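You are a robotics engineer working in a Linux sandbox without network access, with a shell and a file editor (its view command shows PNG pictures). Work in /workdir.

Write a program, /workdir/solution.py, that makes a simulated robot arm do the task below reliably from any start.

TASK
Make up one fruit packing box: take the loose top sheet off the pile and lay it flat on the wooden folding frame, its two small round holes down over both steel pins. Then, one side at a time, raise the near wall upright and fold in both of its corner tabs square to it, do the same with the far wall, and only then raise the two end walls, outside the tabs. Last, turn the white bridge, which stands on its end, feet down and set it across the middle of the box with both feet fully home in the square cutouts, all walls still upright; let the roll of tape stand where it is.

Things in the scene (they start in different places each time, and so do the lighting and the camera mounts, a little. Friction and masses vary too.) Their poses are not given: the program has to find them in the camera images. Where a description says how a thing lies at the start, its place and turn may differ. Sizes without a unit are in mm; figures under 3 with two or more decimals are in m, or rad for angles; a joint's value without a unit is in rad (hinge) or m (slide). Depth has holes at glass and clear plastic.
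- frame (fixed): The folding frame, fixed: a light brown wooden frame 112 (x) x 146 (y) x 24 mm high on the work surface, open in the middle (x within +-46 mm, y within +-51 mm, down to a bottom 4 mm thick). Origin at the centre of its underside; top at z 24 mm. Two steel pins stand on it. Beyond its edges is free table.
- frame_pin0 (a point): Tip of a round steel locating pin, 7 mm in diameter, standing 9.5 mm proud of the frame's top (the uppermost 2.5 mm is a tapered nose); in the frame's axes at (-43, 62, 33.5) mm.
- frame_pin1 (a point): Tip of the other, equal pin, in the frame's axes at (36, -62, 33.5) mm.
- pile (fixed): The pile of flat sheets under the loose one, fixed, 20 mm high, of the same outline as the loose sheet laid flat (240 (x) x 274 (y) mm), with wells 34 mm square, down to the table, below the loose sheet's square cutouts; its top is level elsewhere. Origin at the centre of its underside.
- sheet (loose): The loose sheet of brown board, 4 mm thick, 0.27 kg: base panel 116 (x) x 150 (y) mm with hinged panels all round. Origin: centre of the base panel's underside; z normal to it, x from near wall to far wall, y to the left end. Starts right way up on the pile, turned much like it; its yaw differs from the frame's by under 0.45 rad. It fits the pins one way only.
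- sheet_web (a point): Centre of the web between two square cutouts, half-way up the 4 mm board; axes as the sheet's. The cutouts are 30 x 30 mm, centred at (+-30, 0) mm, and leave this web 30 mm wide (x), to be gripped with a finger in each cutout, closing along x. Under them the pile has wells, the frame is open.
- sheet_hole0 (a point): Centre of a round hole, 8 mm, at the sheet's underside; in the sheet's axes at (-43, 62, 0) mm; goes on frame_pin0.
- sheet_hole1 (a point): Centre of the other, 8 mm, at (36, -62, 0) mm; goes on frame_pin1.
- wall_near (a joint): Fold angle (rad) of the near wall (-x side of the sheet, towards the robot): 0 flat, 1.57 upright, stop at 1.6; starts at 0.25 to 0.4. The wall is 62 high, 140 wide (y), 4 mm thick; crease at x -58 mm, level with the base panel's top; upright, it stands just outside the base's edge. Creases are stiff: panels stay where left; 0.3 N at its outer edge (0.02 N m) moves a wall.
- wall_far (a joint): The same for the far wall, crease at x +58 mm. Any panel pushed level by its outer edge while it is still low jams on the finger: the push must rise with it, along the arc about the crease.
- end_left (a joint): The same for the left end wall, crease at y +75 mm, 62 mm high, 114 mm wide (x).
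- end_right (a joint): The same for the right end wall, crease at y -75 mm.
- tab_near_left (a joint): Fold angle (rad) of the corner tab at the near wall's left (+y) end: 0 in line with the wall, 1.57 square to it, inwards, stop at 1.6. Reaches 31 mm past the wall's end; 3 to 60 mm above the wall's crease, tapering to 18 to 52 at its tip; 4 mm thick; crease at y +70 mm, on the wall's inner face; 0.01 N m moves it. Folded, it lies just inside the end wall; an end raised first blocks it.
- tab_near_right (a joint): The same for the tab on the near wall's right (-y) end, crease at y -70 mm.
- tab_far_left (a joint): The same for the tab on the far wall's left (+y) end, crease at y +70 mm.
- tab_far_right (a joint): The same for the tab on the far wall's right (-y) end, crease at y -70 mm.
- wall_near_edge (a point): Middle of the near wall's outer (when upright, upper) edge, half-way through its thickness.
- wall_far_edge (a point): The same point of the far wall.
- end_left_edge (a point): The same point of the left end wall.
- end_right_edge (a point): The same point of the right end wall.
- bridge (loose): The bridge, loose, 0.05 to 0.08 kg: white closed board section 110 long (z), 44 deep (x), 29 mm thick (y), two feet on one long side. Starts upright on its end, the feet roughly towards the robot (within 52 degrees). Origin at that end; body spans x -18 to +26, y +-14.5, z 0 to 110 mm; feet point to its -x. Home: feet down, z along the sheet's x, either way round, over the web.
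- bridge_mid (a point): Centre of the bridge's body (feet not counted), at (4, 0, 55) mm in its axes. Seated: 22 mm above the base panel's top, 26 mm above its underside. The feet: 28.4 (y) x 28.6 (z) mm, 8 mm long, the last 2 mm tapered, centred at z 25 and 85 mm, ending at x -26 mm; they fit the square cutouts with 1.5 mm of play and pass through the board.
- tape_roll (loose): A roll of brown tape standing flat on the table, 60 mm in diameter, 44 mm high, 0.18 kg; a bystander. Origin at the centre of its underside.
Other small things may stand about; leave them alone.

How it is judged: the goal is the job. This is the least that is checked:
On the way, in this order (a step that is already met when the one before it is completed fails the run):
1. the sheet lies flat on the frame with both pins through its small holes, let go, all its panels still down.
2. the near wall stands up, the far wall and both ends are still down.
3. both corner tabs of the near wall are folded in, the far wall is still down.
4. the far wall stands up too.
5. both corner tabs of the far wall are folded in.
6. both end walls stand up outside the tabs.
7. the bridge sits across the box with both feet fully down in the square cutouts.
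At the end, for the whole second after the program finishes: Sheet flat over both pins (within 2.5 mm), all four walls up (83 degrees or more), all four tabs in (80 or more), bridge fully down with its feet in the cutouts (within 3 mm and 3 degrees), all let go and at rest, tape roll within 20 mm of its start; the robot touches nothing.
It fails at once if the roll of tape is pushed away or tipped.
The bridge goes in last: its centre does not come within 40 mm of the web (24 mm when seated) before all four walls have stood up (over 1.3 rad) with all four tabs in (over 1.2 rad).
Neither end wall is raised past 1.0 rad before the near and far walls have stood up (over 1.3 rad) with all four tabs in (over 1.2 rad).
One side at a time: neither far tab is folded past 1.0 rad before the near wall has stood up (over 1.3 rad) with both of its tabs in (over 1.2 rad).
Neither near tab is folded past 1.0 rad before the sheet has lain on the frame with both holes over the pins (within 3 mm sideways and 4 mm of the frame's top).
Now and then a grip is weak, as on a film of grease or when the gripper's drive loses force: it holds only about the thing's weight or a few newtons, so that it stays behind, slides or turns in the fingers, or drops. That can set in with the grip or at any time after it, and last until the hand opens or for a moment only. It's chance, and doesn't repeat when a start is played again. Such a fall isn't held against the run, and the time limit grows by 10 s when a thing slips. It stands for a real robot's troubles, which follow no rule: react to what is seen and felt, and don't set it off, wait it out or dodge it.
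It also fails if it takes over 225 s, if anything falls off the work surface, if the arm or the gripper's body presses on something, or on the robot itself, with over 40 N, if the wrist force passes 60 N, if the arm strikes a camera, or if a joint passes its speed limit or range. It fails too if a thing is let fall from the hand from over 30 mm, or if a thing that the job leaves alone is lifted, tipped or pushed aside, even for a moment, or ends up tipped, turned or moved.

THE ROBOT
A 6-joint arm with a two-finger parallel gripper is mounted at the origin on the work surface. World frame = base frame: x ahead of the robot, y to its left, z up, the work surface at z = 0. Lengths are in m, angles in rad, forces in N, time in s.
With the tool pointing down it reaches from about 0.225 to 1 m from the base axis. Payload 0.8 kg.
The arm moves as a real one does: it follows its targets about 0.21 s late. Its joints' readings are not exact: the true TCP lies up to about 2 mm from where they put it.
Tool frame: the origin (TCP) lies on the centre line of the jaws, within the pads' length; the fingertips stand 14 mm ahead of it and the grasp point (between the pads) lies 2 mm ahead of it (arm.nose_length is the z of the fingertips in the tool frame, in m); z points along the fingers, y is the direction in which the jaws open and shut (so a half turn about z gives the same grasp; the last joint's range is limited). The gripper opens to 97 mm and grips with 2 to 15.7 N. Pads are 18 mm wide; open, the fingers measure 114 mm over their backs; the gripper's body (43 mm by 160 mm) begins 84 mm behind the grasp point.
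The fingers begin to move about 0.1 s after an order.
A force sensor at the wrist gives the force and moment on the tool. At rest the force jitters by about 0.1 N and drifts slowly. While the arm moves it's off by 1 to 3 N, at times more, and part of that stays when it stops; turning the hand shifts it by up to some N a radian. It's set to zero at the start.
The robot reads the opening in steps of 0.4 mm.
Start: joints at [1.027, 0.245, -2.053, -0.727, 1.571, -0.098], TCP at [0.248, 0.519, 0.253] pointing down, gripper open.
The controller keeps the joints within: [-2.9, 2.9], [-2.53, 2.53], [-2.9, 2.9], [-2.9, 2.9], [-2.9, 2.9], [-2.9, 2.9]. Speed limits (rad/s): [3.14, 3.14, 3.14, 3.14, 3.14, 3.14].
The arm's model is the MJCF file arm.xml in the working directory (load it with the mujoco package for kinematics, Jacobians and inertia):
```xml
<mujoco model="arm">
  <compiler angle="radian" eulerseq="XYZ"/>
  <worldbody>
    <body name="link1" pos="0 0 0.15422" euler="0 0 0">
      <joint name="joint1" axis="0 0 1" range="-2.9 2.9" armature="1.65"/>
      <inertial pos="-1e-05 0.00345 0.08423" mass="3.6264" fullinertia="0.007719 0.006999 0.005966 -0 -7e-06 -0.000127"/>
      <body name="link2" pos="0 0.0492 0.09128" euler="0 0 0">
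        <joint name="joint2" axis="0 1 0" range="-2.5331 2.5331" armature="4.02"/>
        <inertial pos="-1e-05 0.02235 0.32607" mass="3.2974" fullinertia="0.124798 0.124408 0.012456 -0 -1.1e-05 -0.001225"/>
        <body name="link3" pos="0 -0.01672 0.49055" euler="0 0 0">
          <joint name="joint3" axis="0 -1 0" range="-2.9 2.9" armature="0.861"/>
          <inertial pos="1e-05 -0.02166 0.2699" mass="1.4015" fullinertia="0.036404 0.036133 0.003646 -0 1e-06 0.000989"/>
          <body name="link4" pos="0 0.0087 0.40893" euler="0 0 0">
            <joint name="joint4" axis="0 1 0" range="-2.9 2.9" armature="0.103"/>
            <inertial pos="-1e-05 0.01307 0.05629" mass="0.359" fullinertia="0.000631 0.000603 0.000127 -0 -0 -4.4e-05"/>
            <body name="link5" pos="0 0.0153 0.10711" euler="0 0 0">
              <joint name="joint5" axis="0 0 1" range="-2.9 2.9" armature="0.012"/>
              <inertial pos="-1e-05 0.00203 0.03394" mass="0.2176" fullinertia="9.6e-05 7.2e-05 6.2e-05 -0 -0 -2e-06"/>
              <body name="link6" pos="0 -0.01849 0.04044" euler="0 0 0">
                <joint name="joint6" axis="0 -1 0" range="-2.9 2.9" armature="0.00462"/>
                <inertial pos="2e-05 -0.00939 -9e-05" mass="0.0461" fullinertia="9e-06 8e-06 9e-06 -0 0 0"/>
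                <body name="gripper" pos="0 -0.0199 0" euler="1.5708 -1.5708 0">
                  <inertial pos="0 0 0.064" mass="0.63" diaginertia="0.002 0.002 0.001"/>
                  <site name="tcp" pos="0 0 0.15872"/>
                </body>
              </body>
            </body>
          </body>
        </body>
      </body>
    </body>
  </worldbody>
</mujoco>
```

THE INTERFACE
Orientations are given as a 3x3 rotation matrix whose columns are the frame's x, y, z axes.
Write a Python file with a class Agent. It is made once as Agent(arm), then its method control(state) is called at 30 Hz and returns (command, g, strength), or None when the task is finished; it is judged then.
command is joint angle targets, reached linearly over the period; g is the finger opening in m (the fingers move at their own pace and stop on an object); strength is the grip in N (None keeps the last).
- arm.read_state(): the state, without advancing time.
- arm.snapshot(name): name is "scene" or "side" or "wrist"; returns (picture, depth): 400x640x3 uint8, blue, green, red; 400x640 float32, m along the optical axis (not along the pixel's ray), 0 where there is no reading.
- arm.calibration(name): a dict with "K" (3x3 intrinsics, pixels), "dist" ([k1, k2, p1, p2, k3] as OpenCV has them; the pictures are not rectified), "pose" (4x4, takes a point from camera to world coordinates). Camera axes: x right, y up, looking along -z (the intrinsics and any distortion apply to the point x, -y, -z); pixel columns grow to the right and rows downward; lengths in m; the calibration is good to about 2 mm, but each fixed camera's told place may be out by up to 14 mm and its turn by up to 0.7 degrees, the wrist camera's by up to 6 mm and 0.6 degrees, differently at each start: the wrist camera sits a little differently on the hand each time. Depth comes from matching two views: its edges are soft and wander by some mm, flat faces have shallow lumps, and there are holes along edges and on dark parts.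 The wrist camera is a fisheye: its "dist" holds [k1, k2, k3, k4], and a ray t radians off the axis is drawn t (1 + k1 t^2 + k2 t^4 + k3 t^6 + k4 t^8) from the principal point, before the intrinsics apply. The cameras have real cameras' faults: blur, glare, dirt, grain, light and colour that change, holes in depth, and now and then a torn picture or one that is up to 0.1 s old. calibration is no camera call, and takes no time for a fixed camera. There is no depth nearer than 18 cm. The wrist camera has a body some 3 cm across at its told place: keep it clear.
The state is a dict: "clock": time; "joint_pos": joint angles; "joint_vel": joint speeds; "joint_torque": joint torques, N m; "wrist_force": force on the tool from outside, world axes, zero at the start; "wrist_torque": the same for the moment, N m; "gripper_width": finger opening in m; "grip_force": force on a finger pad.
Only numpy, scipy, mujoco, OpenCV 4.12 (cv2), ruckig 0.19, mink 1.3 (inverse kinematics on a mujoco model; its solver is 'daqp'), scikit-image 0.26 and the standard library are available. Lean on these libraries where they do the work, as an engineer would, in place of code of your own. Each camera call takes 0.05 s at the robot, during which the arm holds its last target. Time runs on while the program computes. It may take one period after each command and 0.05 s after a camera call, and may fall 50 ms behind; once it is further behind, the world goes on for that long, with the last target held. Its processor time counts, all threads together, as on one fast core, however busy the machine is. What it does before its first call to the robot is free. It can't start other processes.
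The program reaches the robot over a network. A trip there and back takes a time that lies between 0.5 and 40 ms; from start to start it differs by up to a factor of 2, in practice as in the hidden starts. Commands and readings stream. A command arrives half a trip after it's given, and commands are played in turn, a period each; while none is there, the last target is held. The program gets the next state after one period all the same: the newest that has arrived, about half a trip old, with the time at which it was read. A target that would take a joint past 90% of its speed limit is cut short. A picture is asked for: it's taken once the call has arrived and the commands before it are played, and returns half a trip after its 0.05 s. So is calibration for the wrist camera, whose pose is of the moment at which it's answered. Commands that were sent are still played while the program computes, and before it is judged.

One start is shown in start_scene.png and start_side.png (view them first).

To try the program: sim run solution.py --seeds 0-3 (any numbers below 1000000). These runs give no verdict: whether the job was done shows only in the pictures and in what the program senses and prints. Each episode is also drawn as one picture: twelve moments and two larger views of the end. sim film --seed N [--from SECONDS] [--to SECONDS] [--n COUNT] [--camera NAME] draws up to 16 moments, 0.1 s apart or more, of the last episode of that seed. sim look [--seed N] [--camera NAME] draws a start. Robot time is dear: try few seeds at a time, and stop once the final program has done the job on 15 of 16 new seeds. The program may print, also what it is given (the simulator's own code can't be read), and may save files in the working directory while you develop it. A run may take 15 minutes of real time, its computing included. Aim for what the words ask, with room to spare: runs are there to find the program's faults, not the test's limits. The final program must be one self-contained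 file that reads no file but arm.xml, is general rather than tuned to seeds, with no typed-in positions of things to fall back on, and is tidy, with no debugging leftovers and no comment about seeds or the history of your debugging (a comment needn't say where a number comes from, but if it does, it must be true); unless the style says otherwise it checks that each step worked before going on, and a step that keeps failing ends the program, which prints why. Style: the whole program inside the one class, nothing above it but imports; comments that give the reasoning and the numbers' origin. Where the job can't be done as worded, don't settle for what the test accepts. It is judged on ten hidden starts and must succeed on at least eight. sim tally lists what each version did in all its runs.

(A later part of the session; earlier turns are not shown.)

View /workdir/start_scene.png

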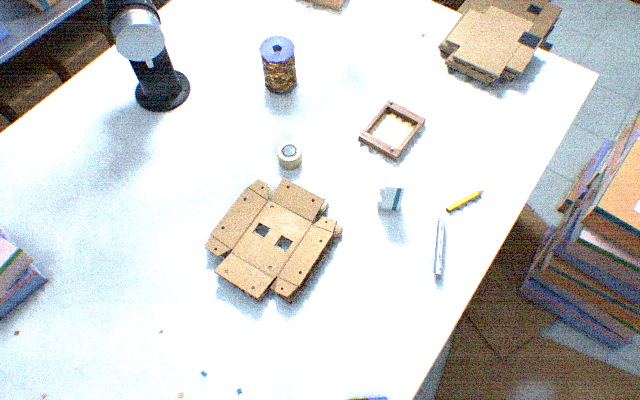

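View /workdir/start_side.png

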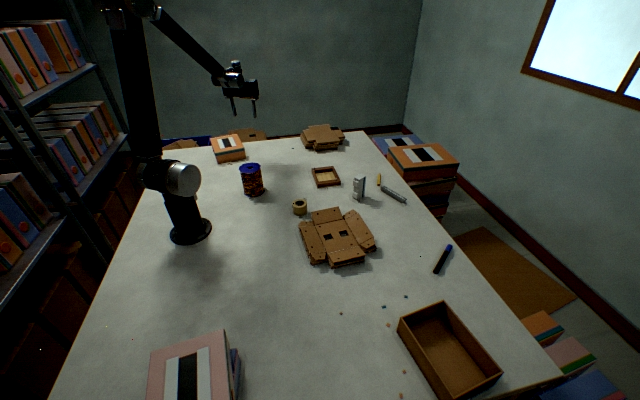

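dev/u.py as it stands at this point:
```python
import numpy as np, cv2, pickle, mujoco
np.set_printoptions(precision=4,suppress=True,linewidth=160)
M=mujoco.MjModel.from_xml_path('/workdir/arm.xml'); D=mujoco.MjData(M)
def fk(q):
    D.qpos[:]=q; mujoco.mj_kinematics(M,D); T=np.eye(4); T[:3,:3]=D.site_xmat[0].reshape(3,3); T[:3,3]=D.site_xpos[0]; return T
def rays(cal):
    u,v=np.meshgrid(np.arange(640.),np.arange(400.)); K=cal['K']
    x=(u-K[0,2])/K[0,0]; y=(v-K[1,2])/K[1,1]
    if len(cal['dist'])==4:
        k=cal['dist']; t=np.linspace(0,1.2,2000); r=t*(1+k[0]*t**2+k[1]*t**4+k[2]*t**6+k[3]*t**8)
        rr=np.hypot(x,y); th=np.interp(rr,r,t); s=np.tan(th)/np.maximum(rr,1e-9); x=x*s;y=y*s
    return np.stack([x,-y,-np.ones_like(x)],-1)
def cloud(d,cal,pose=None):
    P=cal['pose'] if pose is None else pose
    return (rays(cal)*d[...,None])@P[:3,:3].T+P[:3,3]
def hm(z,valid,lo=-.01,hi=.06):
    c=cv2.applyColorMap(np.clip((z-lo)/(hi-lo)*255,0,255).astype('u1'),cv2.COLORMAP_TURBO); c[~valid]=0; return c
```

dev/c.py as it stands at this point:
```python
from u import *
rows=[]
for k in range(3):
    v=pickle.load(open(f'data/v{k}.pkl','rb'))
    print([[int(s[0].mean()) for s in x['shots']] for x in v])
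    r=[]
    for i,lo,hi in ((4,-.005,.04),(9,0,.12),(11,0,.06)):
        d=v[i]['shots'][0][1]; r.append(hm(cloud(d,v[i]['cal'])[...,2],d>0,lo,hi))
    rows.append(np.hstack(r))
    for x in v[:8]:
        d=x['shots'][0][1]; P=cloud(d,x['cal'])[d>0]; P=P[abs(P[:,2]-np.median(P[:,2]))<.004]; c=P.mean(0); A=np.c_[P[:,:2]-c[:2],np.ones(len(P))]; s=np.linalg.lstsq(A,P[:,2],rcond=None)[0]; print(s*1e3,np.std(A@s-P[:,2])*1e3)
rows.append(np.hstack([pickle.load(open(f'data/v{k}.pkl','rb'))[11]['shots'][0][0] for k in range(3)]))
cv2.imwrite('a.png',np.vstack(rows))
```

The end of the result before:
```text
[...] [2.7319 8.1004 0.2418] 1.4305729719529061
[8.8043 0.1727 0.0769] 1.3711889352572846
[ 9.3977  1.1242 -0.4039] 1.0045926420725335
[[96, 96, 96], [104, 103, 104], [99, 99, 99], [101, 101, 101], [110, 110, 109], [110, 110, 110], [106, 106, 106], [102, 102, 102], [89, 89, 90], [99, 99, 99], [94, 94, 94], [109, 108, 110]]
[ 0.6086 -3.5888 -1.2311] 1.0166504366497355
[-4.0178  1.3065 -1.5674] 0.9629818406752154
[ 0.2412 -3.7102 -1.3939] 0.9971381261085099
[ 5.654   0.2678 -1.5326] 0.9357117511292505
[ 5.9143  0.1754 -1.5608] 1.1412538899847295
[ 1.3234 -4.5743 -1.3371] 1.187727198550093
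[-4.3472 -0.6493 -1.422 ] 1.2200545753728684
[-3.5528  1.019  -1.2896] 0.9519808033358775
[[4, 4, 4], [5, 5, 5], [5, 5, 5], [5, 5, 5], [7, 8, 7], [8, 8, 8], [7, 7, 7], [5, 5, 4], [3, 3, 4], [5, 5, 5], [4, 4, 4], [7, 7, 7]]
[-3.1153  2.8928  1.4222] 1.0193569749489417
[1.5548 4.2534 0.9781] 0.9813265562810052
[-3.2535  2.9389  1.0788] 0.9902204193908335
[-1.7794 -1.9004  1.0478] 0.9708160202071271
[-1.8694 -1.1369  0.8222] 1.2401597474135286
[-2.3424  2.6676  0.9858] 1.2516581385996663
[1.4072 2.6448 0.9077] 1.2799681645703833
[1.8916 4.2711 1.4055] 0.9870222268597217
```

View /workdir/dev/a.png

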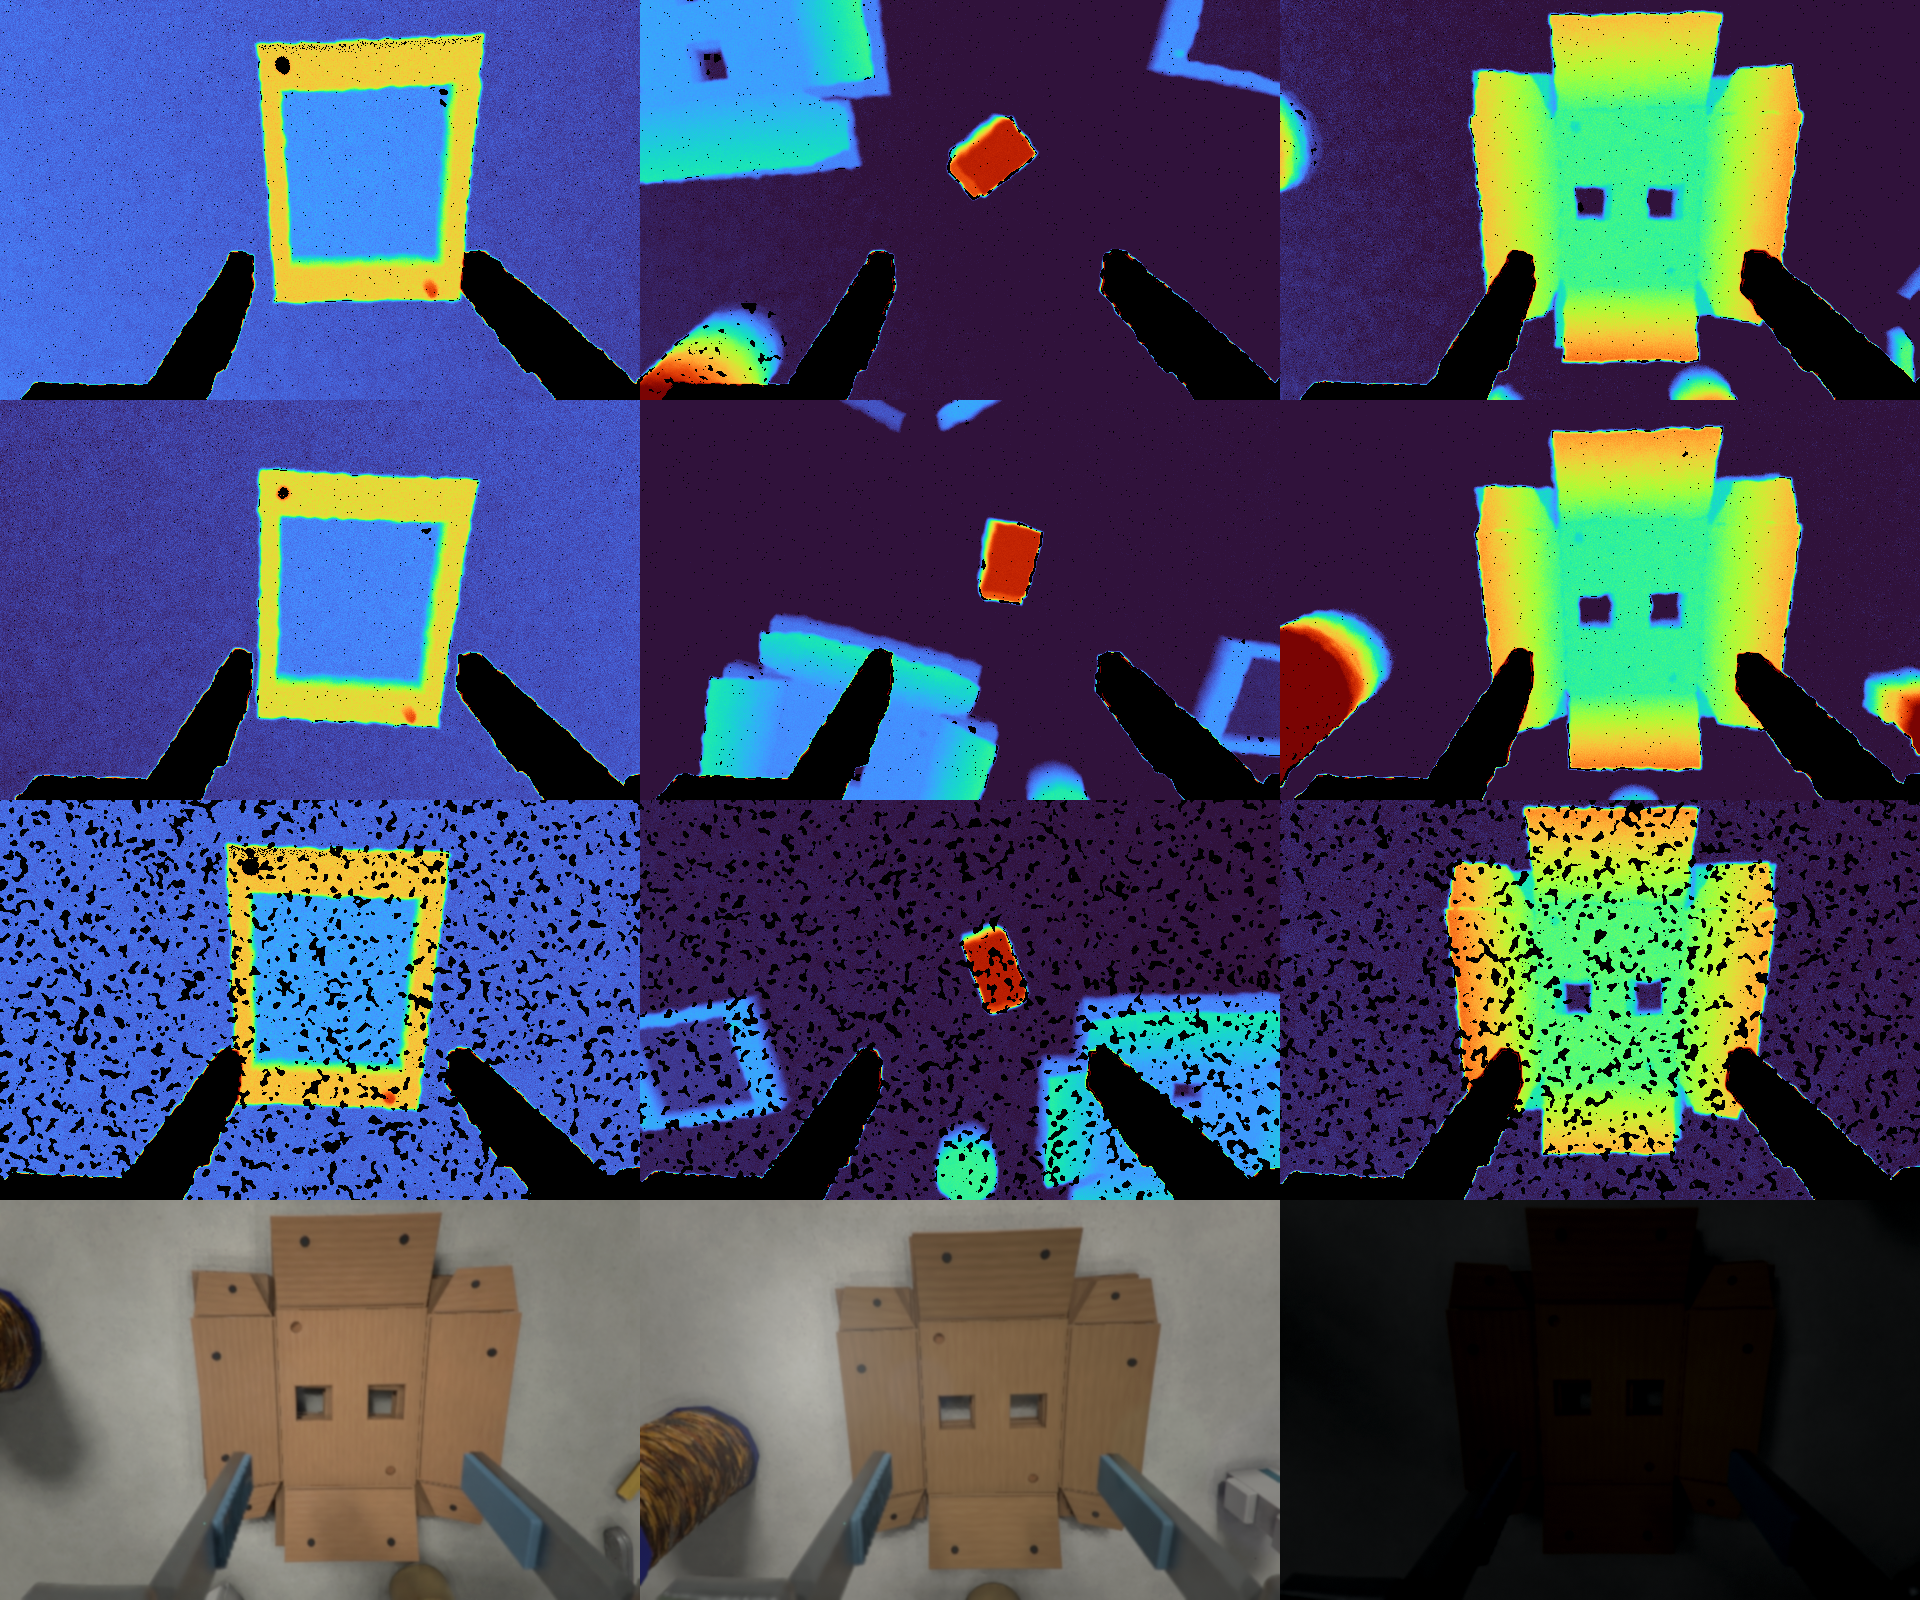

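```bash
cd /workdir/dev; cat > c.py <<'E'
from u import *
rows=[]
for k in (0,2):
    v=pickle.load(open(f'data/v{k}.pkl','rb'))
    x=v[3]
    r=[]
    for s in x['shots']:
        d=s[1]; r.append(cv2.resize(hm(cloud(d,x['cal'])[...,2],d>0,-.005,.035)[90:290,240:450],None,fx=3,fy=3,interpolation=0))
    rows.append(np.hstack(r))
    for row in (150,170,190):
      for s in x['shots'][:2]: print(np.round(s[1][row,250:310 if k==0 else 290][-40:]*1e3).astype(int))
v=pickle.load(open(f'data/v1.pkl','rb'))
rows.append(np.hstack([cv2.resize(hm(cloud(x['shots'][0][1],x['cal'])[...,2],x['shots'][0][1]>0,0.08,.115)[60:260,250:460],None,fx=3,fy=3,interpolation=0) for x in v[8:11]]))
x=v[9]
for row in (150,170): print(np.round(x['shots'][0][1][row,330:410]*1e3).astype(int))
cv2.imwrite('a.png',np.vstack(rows))
E
python c.py
```

View /workdir/dev/a.png

```text
[296 297 298 298 298 297 298 297 296 292 284 278 273 274 274 273 274 275 273 274 274 279 283 287 293 294 294 294 292 295 292 295 294 295 294 295 294 294 294
 295]
[297 298 298 298 298 297 299 298 295 288 280 276 273 274 274 274 275 274 274 274 274 275 278 283 289 293 293 295 292 294 293 293 293 295 294 294 293 295 294
 293]
[302 302 302 304 303 303 303 303 302 302 300 294 286 279 279 279 278 277 276 278 278 280 281 284 289 294 296 298 298 299 300 298 299 299 299 298 298 299 299
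 300]
[302 302 302 303 301 303 304 303 304 302 299   0 283 280 278 278 279 278 277 278 278 279 281 286 291 294 297 298 297 300 298 299 297 299 299 298 299 298 298
 300]
[306 307 307 307 307 308 309 307 306 305 303 297 291 285 284 283 283 283 282 283 283 281 284 287 292 297 298 303 304 303 302 303 303 302 304 303 305 304 301
 304]
[308 307 308 307 307 308 308 306 307 306 303 298 292 287 285 284 283 282 284 282 282 282 284 288 293 298 300 301 301 304 303 303 303 302 303 303 303 304 303
 303]
[298 297 297 296 296 298 295 292 286 279 274 272 272 273 271 272   0   0   0   0   0 277 280 285 290 291 292 292 292 292 294 293 292 292 292 293 293 292 293
 294]
[296 297 296 297 297 296 294 289 282 276 275 273 272   0   0 272 273 273 273 273 276 280 286 290 291 292 293 292 293 292 291 292 294 293   0 292 293 294   0
   0]
[  0   0   0   0   0   0   0   0 285 280 278 276 277 277 276 277 276 277 277 278 278 281 284 291 295 297 295 297 296 298 297 298 298 297 298 296 297 298 297
 298]
[303 301 300 301 300 301 299 292 284 278   0   0   0   0   0 278 277   0   0   0   0   0 283 288   0   0   0   0   0   0 297 297 296 298 297 297 297   0   0
   0]
[305 306 306 305 306 306 307   0   0   0   0   0   0 280 280 282 282 282 280 283 287 293 297 299 300 302   0 301 300 301 300 300 301   0 302 301 302 302 303
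 302]
[306 306 305 304   0   0 305 304   0   0   0 283 279 281 281 281 281 280 281 282 287 290 297 298 300 301 302 301 302 302 303 301 301 302 300 303 302 303 301
 302]
[339 338 340 339 339 338 339 338 341 339 335 326 313 300 288 278 266 259 250 244 239 235 231 229 230 229 230 229 228 229 229 228 230 228 229 230 229 229 229
 229 229 228 231 229 230 229 229 228 230 229 229 229 229 229 229 229 230 230 228 229 230 229 229 230 230 229 235 249   0 312 334 340 338 340 340 338 339 340
 339 338]
[346 343 343 344 345 344 343 339 336 326 314 302 289 279 270 261 252 245 240 235 234 232 231 232 232 233 233 232 233 233 232 232 232 232 233 233 232 233 231
 231 232 231 233 233 232 232 233 232 232 233 232 232 232 233 233 233 232 232 233 232 233 234 248   0   0 338 344 344 345 346 344 344 343 343 343 344 344 343
 345 346]
```

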